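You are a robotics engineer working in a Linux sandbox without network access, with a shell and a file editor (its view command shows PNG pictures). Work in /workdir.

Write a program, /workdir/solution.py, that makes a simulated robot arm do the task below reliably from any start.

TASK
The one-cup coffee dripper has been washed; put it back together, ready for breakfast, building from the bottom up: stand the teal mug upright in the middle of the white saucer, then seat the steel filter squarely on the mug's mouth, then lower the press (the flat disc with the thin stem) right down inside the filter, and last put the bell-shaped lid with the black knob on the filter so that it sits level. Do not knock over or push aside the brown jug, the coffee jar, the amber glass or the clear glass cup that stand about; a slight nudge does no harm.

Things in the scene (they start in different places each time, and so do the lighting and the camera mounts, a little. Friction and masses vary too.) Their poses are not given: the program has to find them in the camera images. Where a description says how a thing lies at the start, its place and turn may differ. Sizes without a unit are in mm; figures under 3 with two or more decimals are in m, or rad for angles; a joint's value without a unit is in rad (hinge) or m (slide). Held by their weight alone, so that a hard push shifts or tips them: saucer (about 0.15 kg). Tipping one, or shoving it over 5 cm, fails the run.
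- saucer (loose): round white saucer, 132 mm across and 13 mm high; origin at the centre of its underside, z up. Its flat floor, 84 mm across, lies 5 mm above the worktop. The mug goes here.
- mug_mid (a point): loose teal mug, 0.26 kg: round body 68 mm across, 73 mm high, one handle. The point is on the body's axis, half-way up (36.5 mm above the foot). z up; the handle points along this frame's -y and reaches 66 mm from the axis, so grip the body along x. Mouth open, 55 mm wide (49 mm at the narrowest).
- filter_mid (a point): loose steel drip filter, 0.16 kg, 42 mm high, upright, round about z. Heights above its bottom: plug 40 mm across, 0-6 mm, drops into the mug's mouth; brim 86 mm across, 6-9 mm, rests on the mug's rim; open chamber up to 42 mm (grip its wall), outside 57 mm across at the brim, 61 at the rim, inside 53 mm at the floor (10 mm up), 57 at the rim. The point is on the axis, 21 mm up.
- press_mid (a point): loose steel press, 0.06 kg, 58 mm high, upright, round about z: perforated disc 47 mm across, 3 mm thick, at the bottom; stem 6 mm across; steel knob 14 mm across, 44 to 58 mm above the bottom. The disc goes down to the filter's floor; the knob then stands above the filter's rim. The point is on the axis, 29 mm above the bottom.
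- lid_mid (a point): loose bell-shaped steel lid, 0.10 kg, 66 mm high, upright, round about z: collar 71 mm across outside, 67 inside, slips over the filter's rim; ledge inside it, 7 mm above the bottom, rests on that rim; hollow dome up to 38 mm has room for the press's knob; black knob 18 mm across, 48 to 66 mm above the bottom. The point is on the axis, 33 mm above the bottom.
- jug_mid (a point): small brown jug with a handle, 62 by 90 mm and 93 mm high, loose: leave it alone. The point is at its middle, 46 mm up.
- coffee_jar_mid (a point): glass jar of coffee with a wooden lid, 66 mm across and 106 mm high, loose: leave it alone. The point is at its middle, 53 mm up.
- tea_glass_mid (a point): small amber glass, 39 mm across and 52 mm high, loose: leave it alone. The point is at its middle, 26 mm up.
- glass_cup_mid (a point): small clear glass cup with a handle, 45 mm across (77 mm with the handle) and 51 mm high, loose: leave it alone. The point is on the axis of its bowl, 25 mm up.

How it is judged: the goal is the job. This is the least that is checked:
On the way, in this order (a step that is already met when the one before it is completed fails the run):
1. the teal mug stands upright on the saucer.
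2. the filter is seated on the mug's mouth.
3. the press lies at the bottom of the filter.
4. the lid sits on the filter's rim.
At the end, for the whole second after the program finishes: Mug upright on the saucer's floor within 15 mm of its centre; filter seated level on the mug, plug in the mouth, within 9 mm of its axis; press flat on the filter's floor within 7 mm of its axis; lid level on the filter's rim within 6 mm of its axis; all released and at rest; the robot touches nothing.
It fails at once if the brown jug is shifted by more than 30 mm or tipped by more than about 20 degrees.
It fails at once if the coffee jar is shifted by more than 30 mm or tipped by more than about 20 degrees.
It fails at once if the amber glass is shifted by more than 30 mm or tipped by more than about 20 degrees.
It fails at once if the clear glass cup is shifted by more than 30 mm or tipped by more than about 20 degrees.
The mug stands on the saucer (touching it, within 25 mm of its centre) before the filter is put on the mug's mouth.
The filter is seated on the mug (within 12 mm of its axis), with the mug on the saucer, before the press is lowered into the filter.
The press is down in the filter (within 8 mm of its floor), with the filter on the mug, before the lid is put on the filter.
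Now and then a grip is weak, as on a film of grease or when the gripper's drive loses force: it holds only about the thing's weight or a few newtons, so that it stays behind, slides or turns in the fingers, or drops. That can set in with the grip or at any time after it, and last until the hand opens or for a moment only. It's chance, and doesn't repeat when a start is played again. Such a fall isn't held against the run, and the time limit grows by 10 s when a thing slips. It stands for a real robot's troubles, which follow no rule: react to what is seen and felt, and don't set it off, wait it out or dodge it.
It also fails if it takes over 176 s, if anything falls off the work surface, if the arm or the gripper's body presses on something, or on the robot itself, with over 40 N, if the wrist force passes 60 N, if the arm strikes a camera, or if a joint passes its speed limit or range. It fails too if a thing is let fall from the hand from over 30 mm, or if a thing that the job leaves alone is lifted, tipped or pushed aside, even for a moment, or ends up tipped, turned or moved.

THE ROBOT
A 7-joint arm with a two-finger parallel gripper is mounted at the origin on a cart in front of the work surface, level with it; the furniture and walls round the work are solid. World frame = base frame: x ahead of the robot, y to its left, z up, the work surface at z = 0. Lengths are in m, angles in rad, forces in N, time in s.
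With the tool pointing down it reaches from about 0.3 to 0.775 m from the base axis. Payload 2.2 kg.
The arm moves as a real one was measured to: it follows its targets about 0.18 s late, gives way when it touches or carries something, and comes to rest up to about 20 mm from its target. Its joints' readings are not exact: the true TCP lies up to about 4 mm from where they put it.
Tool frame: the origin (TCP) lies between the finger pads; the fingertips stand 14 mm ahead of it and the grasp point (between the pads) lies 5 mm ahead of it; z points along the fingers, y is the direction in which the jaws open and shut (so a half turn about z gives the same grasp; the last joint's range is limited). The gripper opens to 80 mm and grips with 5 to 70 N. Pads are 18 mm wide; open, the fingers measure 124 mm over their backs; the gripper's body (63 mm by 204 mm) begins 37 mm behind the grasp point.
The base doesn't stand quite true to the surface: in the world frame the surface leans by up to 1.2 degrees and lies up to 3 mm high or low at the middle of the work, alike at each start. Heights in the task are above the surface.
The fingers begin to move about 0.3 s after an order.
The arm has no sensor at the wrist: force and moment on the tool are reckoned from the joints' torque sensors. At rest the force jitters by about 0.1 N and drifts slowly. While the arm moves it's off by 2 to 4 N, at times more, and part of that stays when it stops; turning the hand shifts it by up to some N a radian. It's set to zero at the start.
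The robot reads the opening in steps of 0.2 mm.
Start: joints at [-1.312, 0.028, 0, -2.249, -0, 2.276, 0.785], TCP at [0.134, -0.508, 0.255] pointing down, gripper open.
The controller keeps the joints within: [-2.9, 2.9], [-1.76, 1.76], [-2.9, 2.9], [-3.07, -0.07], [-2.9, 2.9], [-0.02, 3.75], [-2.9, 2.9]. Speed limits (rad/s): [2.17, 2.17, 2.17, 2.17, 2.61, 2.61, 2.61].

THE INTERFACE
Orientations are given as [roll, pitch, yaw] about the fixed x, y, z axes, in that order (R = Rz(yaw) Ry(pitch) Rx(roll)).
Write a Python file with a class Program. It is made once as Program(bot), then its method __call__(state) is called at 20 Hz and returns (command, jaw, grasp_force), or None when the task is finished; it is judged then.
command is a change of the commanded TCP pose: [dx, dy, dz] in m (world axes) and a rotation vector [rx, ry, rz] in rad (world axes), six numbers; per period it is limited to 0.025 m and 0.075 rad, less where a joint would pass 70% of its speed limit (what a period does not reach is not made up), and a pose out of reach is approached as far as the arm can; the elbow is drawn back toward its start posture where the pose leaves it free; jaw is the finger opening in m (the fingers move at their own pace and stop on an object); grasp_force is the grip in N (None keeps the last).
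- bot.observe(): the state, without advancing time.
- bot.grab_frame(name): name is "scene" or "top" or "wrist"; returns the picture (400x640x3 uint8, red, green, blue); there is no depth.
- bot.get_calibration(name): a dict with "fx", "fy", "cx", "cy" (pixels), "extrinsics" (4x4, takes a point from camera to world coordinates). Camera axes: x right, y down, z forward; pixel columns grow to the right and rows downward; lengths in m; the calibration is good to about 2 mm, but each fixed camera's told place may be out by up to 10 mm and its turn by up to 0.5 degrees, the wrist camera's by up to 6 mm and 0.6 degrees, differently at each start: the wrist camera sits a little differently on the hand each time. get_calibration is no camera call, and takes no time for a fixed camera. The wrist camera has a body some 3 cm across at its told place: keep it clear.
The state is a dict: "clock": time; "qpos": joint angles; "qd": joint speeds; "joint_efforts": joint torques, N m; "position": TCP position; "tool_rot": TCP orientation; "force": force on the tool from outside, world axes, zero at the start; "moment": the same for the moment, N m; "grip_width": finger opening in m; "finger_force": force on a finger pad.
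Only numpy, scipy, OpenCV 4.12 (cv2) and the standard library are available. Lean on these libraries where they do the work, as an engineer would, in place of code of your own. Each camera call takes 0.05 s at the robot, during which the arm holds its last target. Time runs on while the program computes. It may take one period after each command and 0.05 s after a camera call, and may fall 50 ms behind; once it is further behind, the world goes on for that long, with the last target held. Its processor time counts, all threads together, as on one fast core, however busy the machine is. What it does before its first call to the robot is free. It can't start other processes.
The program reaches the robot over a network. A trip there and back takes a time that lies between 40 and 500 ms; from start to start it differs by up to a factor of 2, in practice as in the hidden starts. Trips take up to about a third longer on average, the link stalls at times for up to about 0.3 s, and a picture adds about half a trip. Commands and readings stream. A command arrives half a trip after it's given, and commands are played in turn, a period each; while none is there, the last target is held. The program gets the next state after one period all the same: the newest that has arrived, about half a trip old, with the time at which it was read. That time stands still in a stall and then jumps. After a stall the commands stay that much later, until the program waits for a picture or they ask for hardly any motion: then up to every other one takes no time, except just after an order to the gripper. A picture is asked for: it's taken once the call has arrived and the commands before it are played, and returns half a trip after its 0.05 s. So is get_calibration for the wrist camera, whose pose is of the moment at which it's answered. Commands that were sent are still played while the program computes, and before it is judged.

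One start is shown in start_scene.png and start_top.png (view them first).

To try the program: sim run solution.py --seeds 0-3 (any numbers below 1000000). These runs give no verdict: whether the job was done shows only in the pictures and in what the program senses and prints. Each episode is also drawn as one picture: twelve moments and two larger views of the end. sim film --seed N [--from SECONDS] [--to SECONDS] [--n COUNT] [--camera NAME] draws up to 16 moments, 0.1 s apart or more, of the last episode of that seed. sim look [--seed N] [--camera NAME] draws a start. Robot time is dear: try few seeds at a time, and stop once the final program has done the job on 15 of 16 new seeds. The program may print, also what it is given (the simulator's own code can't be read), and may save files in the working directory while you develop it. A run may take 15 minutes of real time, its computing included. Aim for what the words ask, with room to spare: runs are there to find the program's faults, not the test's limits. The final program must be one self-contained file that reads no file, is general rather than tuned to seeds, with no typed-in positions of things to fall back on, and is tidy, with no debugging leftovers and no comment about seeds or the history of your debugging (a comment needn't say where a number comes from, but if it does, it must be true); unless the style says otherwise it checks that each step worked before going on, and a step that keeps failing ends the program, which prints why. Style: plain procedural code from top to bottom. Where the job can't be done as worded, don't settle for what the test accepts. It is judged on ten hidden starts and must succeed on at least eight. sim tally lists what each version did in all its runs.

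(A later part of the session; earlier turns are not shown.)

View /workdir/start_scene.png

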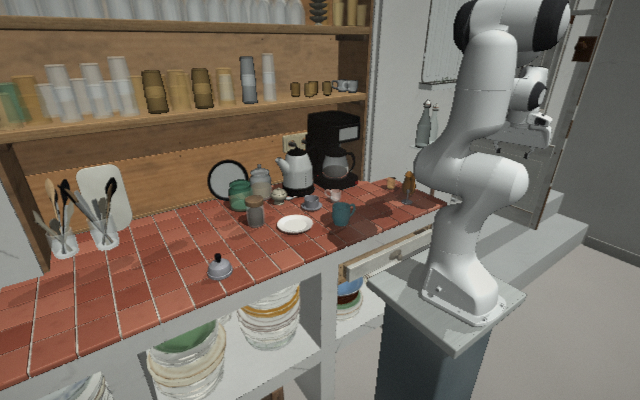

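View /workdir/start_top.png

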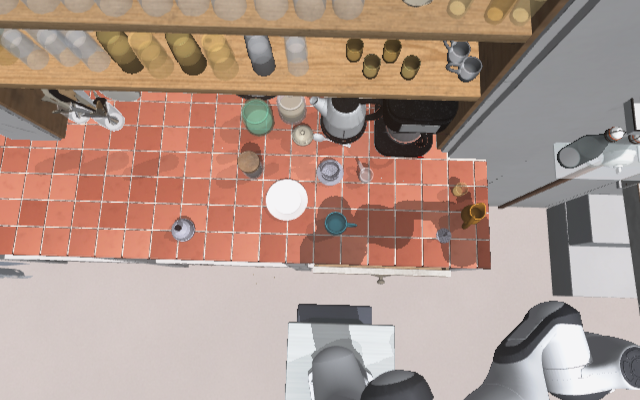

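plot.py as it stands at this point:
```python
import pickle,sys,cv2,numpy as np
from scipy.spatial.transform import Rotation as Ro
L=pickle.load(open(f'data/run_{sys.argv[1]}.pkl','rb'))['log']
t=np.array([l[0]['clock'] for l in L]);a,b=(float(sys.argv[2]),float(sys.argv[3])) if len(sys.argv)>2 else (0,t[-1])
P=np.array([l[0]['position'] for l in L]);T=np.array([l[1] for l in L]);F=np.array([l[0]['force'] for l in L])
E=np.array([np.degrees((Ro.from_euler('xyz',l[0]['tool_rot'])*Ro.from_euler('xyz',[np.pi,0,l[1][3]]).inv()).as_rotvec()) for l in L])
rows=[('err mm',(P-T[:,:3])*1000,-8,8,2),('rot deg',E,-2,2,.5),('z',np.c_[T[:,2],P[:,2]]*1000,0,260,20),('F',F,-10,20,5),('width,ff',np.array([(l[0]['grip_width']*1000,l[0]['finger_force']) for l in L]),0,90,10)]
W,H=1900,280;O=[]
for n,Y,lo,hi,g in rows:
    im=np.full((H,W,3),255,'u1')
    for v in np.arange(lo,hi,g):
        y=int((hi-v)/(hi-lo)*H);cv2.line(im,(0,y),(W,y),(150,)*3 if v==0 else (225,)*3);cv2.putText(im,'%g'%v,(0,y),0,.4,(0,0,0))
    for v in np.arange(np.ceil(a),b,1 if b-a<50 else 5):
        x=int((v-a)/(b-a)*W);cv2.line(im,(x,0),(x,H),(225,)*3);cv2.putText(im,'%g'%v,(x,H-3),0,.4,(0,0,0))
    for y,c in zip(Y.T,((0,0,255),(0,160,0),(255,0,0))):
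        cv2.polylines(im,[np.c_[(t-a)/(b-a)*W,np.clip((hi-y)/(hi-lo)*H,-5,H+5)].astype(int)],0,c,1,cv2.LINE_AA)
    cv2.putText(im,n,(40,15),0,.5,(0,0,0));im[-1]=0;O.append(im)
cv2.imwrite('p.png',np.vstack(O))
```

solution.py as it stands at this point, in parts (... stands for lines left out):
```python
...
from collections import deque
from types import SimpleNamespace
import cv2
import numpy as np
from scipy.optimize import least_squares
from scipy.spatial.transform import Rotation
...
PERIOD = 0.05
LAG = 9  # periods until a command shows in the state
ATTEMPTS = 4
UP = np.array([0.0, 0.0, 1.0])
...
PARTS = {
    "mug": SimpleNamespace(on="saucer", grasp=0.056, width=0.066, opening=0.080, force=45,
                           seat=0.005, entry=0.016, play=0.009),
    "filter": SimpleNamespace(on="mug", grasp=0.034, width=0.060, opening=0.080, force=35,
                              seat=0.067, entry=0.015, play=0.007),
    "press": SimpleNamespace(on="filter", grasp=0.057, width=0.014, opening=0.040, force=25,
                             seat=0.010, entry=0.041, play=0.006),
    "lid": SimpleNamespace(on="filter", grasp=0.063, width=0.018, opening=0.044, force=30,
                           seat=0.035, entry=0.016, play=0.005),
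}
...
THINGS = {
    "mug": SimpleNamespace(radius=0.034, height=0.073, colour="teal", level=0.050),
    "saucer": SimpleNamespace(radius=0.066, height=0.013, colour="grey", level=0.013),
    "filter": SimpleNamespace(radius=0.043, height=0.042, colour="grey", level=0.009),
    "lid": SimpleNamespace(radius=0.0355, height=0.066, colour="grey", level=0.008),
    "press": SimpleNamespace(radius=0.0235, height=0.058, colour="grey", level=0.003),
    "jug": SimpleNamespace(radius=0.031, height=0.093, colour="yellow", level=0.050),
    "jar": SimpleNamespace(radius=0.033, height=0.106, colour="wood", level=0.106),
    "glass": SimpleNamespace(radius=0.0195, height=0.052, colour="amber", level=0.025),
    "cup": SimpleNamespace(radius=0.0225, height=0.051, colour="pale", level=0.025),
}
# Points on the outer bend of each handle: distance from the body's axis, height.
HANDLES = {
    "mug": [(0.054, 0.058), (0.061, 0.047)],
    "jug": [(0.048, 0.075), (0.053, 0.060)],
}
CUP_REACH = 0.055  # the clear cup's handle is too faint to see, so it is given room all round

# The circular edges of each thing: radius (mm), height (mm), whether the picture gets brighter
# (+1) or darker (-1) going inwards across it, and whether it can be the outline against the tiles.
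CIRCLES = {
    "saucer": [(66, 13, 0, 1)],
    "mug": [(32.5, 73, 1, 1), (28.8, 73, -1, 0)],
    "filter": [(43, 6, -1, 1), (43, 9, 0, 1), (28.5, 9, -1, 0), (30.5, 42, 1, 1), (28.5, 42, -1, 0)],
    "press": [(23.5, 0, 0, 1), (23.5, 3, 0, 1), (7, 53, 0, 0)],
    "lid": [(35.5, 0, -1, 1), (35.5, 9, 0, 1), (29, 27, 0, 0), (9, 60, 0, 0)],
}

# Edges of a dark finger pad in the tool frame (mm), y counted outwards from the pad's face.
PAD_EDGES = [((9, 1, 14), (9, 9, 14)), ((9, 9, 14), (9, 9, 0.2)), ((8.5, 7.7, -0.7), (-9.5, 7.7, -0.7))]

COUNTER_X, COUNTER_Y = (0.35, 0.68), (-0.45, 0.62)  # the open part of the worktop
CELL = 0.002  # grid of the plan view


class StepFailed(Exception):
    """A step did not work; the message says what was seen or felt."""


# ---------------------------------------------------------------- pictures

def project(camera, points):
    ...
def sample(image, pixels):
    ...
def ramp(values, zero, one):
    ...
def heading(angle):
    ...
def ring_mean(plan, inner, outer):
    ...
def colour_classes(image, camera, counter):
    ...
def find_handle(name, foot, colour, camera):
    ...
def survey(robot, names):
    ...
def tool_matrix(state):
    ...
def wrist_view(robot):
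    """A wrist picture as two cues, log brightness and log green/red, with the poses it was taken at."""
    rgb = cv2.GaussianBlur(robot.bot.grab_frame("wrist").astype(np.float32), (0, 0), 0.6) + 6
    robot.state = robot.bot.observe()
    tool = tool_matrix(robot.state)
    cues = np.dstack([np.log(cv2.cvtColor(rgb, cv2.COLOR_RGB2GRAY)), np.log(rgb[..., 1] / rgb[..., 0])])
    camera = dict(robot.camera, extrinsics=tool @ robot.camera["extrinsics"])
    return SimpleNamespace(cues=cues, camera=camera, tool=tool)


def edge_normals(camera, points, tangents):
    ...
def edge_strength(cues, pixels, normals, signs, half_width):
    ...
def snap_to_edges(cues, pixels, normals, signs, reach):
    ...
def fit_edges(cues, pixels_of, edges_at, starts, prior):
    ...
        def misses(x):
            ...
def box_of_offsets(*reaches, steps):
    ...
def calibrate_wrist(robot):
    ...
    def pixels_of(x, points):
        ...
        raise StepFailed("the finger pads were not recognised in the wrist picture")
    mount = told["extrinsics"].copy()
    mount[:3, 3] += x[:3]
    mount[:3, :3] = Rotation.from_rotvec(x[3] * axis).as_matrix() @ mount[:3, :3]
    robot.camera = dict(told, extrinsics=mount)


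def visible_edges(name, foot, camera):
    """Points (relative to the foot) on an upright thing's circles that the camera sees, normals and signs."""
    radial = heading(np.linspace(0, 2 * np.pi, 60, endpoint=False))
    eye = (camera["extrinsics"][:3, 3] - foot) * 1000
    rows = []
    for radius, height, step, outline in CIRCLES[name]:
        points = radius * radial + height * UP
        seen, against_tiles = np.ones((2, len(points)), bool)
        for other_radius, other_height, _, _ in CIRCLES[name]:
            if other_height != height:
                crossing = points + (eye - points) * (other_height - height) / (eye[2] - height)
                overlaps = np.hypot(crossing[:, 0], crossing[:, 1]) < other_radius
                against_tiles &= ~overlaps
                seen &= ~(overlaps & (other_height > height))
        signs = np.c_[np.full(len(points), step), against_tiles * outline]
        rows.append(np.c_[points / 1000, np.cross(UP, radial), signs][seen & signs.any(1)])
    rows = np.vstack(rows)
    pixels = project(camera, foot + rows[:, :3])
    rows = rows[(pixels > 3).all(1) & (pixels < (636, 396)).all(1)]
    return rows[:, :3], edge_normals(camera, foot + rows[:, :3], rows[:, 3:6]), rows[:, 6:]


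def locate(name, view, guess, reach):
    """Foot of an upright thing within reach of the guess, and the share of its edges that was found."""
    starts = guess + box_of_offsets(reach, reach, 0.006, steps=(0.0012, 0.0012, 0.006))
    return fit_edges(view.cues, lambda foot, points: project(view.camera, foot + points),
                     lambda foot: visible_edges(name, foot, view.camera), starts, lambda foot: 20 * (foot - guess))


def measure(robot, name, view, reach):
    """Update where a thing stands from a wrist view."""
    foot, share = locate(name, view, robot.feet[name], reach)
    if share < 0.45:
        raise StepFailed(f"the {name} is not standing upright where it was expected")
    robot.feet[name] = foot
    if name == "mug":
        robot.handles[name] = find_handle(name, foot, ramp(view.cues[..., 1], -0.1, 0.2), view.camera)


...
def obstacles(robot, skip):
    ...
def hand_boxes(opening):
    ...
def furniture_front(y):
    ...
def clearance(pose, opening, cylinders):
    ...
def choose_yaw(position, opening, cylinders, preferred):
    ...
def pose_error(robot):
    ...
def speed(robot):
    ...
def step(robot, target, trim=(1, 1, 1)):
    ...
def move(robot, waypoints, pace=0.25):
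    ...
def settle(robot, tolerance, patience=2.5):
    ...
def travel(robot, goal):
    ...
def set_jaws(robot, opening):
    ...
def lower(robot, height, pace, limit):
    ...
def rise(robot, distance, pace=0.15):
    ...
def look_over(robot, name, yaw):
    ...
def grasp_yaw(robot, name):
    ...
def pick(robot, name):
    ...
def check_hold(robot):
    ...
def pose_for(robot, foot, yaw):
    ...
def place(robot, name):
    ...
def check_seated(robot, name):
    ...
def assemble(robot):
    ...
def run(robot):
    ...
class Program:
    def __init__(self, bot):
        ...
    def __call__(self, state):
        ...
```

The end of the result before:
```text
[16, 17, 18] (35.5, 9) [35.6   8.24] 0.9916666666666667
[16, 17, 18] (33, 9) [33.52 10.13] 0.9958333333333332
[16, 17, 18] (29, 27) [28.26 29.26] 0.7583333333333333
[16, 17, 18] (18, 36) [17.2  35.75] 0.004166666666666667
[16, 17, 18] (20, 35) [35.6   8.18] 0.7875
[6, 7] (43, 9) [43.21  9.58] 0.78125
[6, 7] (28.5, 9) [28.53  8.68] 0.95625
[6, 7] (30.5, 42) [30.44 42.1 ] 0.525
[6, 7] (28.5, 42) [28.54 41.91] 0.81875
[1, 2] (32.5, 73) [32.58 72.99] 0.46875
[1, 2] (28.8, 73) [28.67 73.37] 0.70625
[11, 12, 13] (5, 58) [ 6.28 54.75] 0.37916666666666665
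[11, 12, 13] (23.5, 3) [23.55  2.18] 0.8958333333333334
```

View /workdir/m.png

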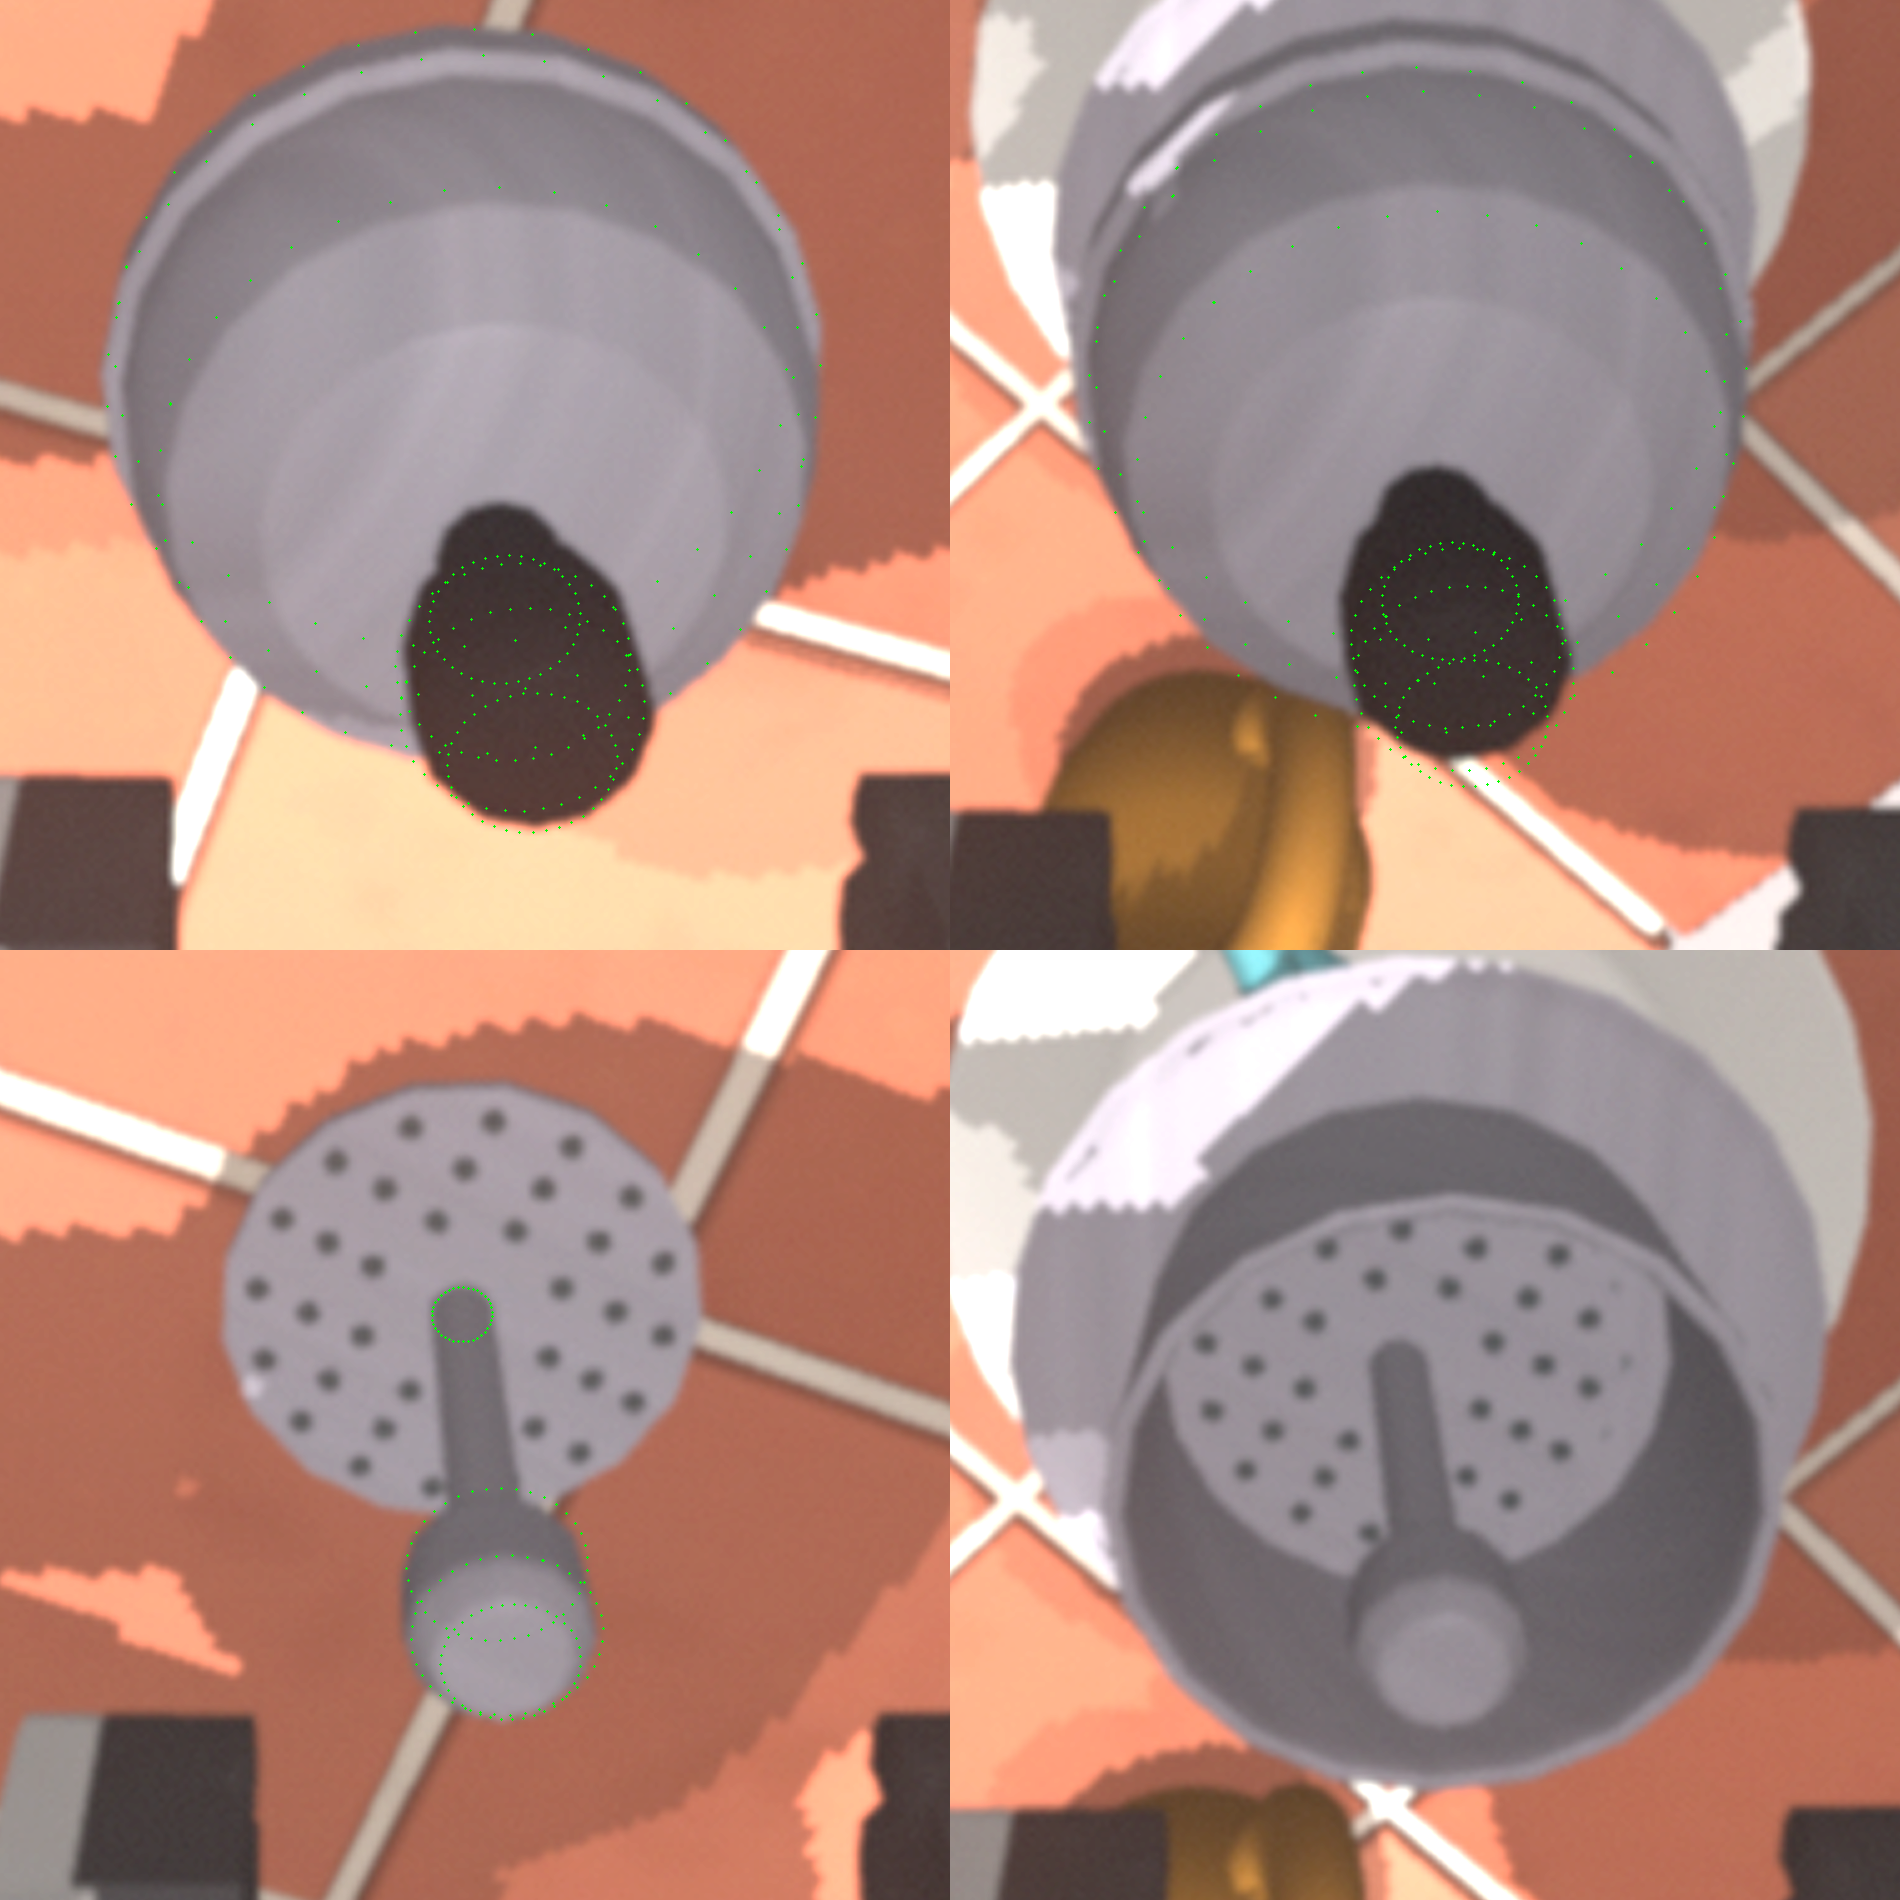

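```bash
cd /workdir; cat > ed.py <<'E'
s=open('solution.py').read()
def R(a,b):
    global s
    assert s.count(a)==1,(s.count(a),a)
    s=s.replace(a,b)
def B(a,b,new):
    global s
    i=s.index(a);j=s.index(b,i);s=s[:i]+new+s[j:]
def W(): open('solution.py','w').write(s)
E
python3 - <<'E'
from ed import *
B('# The circular edges','# Edges of a dark','''# The circular edges of each thing: radius (mm), height (mm), whether the picture gets brighter (+1)
# or darker (-1) going inwards across its near half and its far half, and whether it can be the
# outline against the tiles.
CIRCLES = {
    "saucer": [(65.8, 13, 0, 0, 1)],
    "mug": [(32.4, 73, 1, 1, 1), (28.6, 73, -1, -1, 0)],
    "filter": [(42.8, 6, -1, 0, 1), (42.8, 9, 0, -1, 1), (28.3, 9, -1, 0, 0),
               (30.2, 42, 1, 0, 1), (28.3, 42, 0, -1, 0)],
    "press": [(23.3, 0, 0, 0, 1), (23.3, 3, 1, 1, 1), (3, 3, -1, 0, 0), (6.6, 47, -1, 0, 0), (5.2, 57.5, 1, 1, 1)],
    "lid": [(35.2, 0, -1, 0, 1), (35.2, 9, 1, 0, 1), (33.2, 10, -1, 0, 0), (28, 29.5, 1, 0, 1),
            (4.8, 38, -1, 0, 0), (8.7, 53, -1, 0, 0), (8.7, 62, 0, -1, 0)],
}

''')
R("    return SimpleNamespace(cues=cues, camera=camera, tool=tool)","    return SimpleNamespace(cues=cues, camera=camera, tool=tool, opening=robot.state[\"grip_width\"])")
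B('def visible_edges','def measure','''def posed(pose, points):
    """Points of a thing in the world. Its pose is its foot and its lean (a level rotation vector times LEVER)."""
    lean = np.concatenate([pose[..., 3:], np.zeros_like(pose[..., :1])], -1) / LEVER
    swing = np.cross(lean, points)
    return pose[..., :3] + points + swing + np.cross(lean, swing) / 2


def behind_fingers(view, points):
    tips = view.tool @ [(0.009, 0.009), (-view.opening / 2, view.opening / 2), (0.014, 0.014), (1, 1)]
    (left, row), (right, _) = project(view.camera, tips[:3].T)
    u, v = project(view.camera, points).T
    return (v > row) & ((u < left) | (u > right)) & (points[:, 2] < view.tool[2, 3])


def visible_edges(name, pose, view):
    """The points on a thing's circles that the wrist camera sees, with their normals and signs."""
    eye = Rotation.from_rotvec(np.r_[-pose[3:] / LEVER, 0]).apply(view.camera["extrinsics"][:3, 3] - pose[:3]) * 1000
    rows = []
    for radius, height, near_step, far_step, outline in CIRCLES[name]:
        radial = heading(np.linspace(0, 2 * np.pi, 20 + int(1.3 * radius), endpoint=False))
        points = radius * radial + height * UP
        seen, against_tiles = np.ones((2, len(points)), bool)
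        for other_radius, other_height, *_ in CIRCLES[name]:
            if other_height != height:
                crossing = points + (eye - points) * (other_height - height) / (eye[2] - height)
                overlaps = np.hypot(crossing[:, 0], crossing[:, 1]) < other_radius
                against_tiles &= ~overlaps
                seen &= ~(overlaps & (other_height > height))
        signs = np.c_[np.where(radial @ eye > radius, near_step, far_step), against_tiles * outline]
        rows.append(np.c_[points / 1000, np.cross(UP, radial), signs][seen & signs.any(1)])
    rows = np.vstack(rows)
    world = posed(pose, rows[:, :3])
    pixels = project(view.camera, world)
    keep = (pixels > 3).all(1) & (pixels < (636, 396)).all(1) & ~behind_fingers(view, world)
    return rows[keep, :3], edge_normals(view.camera, world[keep], rows[keep, 3:6]), rows[keep, 6:]


def locate(name, view, starts, stiffness):
    """Fit a thing from the given start poses, its lean held back by the stiffness.

    Returns its foot, its lean as a rotation vector and the share of its edges that was found.
    """
    middle = starts.mean(0)
    pose, share = fit_edges(view.cues, lambda pose, points: project(view.camera, posed(pose, points)),
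                            lambda pose: visible_edges(name, pose, view), starts,
                            lambda pose: np.r_[20 * (pose - middle)[:3], np.tile(stiffness * pose[3:], 8)])
    return pose[:3], np.r_[pose[3:] / LEVER, 0], share


def locate_standing(name, view, guess, reach):
    """Fit a thing that stands about upright within reach of the guess."""
    offsets = box_of_offsets(reach, reach, 0.006, 0, 0, steps=(0.0012, 0.0012, 0.006 if reach > 0.01 else 0.002, 1, 1))
    return locate(name, view, np.r_[guess, 0, 0] + offsets, 400 if reach > 0.01 else 100)


def locate_held(name, view, hang):
    """Fit a part in the hand, where it may have slid and turned about the line between the pads."""
    forward, across, down = view.tool[:3, :3].T
    offsets = box_of_offsets(0.008, 0.0012, 0.008, 0.24, steps=(0.001, 0.0012, 0.002, 0.06))
    turns = offsets[:, 3:] * across
    pads = view.tool[:3, 3] + 0.005 * down
    feet = pads + Rotation.from_rotvec(turns).apply((hang - 0.002) * down) + offsets[:, :3] @ (forward, across, down)
    return locate(name, view, np.c_[feet, turns[:, :2] * LEVER], 40)


''')
R('CELL = 0.002  # grid of the plan view\n','CELL = 0.002  # grid of the plan view\nLEVER = 0.05  # turns a lean into a length, so that it is fitted on the same scale as a shift\n')
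W()
E
cat > refit.py <<'E'
import pickle,sys,time
from solution import *
np.set_printoptions(precision=1,suppress=True,linewidth=200)
L=pickle.load(open(f'data/run_{sys.argv[1]}.pkl','rb'))
V=[]
F=list(L['fits']);f=F[15];F.append(('press',*f[1:4],f[6][0]+.01*UP,.005,f[6],None))
for k,(name,i,cam,tool,guess,reach,r,held) in enumerate(F):
    _,im,st=L['pics'][i]
    rob=SimpleNamespace(bot=SimpleNamespace(grab_frame=lambda n:im,observe=lambda:st),camera=dict(cam,extrinsics=np.linalg.inv(tool)@cam['extrinsics']))
    view=wrist_view(rob);t=time.process_time()
    foot,lean,sh=locate_held(name,view,PARTS[name].grasp) if held else locate_standing(name,view,guess,reach)
    print(k,name,held,foot*1000,(foot-r[0])*1000,np.degrees(lean),'%.2f %.2fs'%(sh,time.process_time()-t),(np.linalg.inv(tool)@np.r_[foot,1])[:3]*1000 if held else '')
    s=2;pose=np.r_[foot,lean[:2]*LEVER]
    v=cv2.resize(im[...,::-1],None,fx=s,fy=s,interpolation=cv2.INTER_CUBIC)
    px=project(cam,posed(pose,visible_edges(name,pose,view)[0]))
    for p in px: cv2.circle(v,tuple(((p+.5)*s).astype(int)),1,(0,255,0),-1)
    n=150;c=np.clip(px.mean(0).astype(int),n,(640-n,400-n))
    V.append(v[int((c[1]-n)*s):,int((c[0]-n)*s):][:int(2*n*s),:int(2*n*s)])
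cv2.imwrite('m.png',np.vstack([np.hstack([V[j] for j in r]) for r in((3,8,10),(12,14,21),(17,19,20))]))
E
python3 refit.py 4
```

View /workdir/m.png

```text
0 saucer None [500.2 176.2  -3.5] [ 0.2 -0.1  0.9] [ 0.  -0.4  0. ] 0.97 0.65s 
1 mug None [ 481.5 -144.3   -6.7] [-1.   2.6 -0.3] [2.3 0.8 0. ] 0.74 0.14s 
2 mug None [ 481.9 -144.    -7.2] [-1.   2.2 -0.6] [1.7 0.5 0. ] 0.75 0.09s 
3 mug mug [ 488.8 -148.6   -0.8] [ 4.6 -2.  -1.1] [-1.4 -3.2  0. ] 0.67 0.10s [ 2.2 -0.1 59.8]
4 mug mug [506.8 173.6  21. ] [ 4.2 -3.2 -1.2] [-2.3 -2.9  0. ] 0.73 0.12s [ 2.2  0.2 59.8]
5 mug None [504.3 177.1   0.5] [1.5 2.2 0.6] [ 2.1 -1.   0. ] 0.70 0.11s 
6 filter None [ 420.4 -270.6   -7.5] [ 0.1 -0.3  1.5] [0.1 0.6 0. ] 0.94 0.16s 
7 filter None [ 422.1 -268.3   -6.8] [ 0.4 -0.4  0.8] [-0.1  0.1  0. ] 0.87 0.09s 
8 filter filter [ 423.5 -268.     6.3] [ 1.2 -1.  -0.4] [-0.8 -1.1  0. ] 0.72 0.14s [-3.3 -0.  30.9]
9 filter filter [505.  174.2  88.5] [ 1.1 -1.1 -0.8] [-1.2 -1.2  0. ] 0.70 0.15s [-3.2  0.  30.9]
10 filter None [505.7 173.7  67.4] [ 0.9 -0.7  1.1] [-0.6 -0.7  0. ] 0.80 0.12s 
11 press None [582.6 -64.6  -3.6] [0.6 0.3 2. ] [-0.5 -0.1  0. ] 0.79 0.14s 
12 press None [582.3 -63.1  -5. ] [0.8 0.4 1.5] [-0.4  0.1  0. ] 0.76 0.08s 
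13 press press [588.  -64.1   9.1] [1.  0.6 1.7] [-0.3 -0.3  0. ] 0.73 0.15s [ 0.7  0.2 55.6]
14 press press [503.6 171.4 124.8] [-0.3  0.  -0. ] [0.8 0.3 0. ] 0.57 0.15s [ 1.   0.3 55.3]
15 filter None [506.  173.   67.4] [ 1.  -0.9  1.5] [-0.8 -0.7  0. ] 0.77 0.09s 
16 lid None [497.6 404.8  -0.5] [ 0.3 -0.5  1.1] [ 0.4 -0.6  0. ] 0.95 0.21s 
17 lid None [496.2 405.8  -0.6] [ 0.3 -0.6  0.8] [ 0.4 -0.6  0. ] 0.90 0.08s 
18 lid lid [500.4 409.2  14.2] [ 0.4 -0.5  1. ] [ 0.9 -0.6  0. ] 0.77 0.25s [ 0.4 -0.4 60.9]
19 lid lid [504.4 171.5 146.6] [ 0.4 -0.5  1. ] [-0.9  1.4  0. ] 0.79 0.20s [ 0.3 -0.3 61. ]
20 lid None [507.9 172.8 104.3] [ 5.3 -3.9  5.1] [-0.2 -0.   0. ] 0.86 0.13s 
21 press None [508.5 174.1  79.7] [ 3.5  0.3 13.9] [0.7 0.1 0. ] 0.41 0.09s
```

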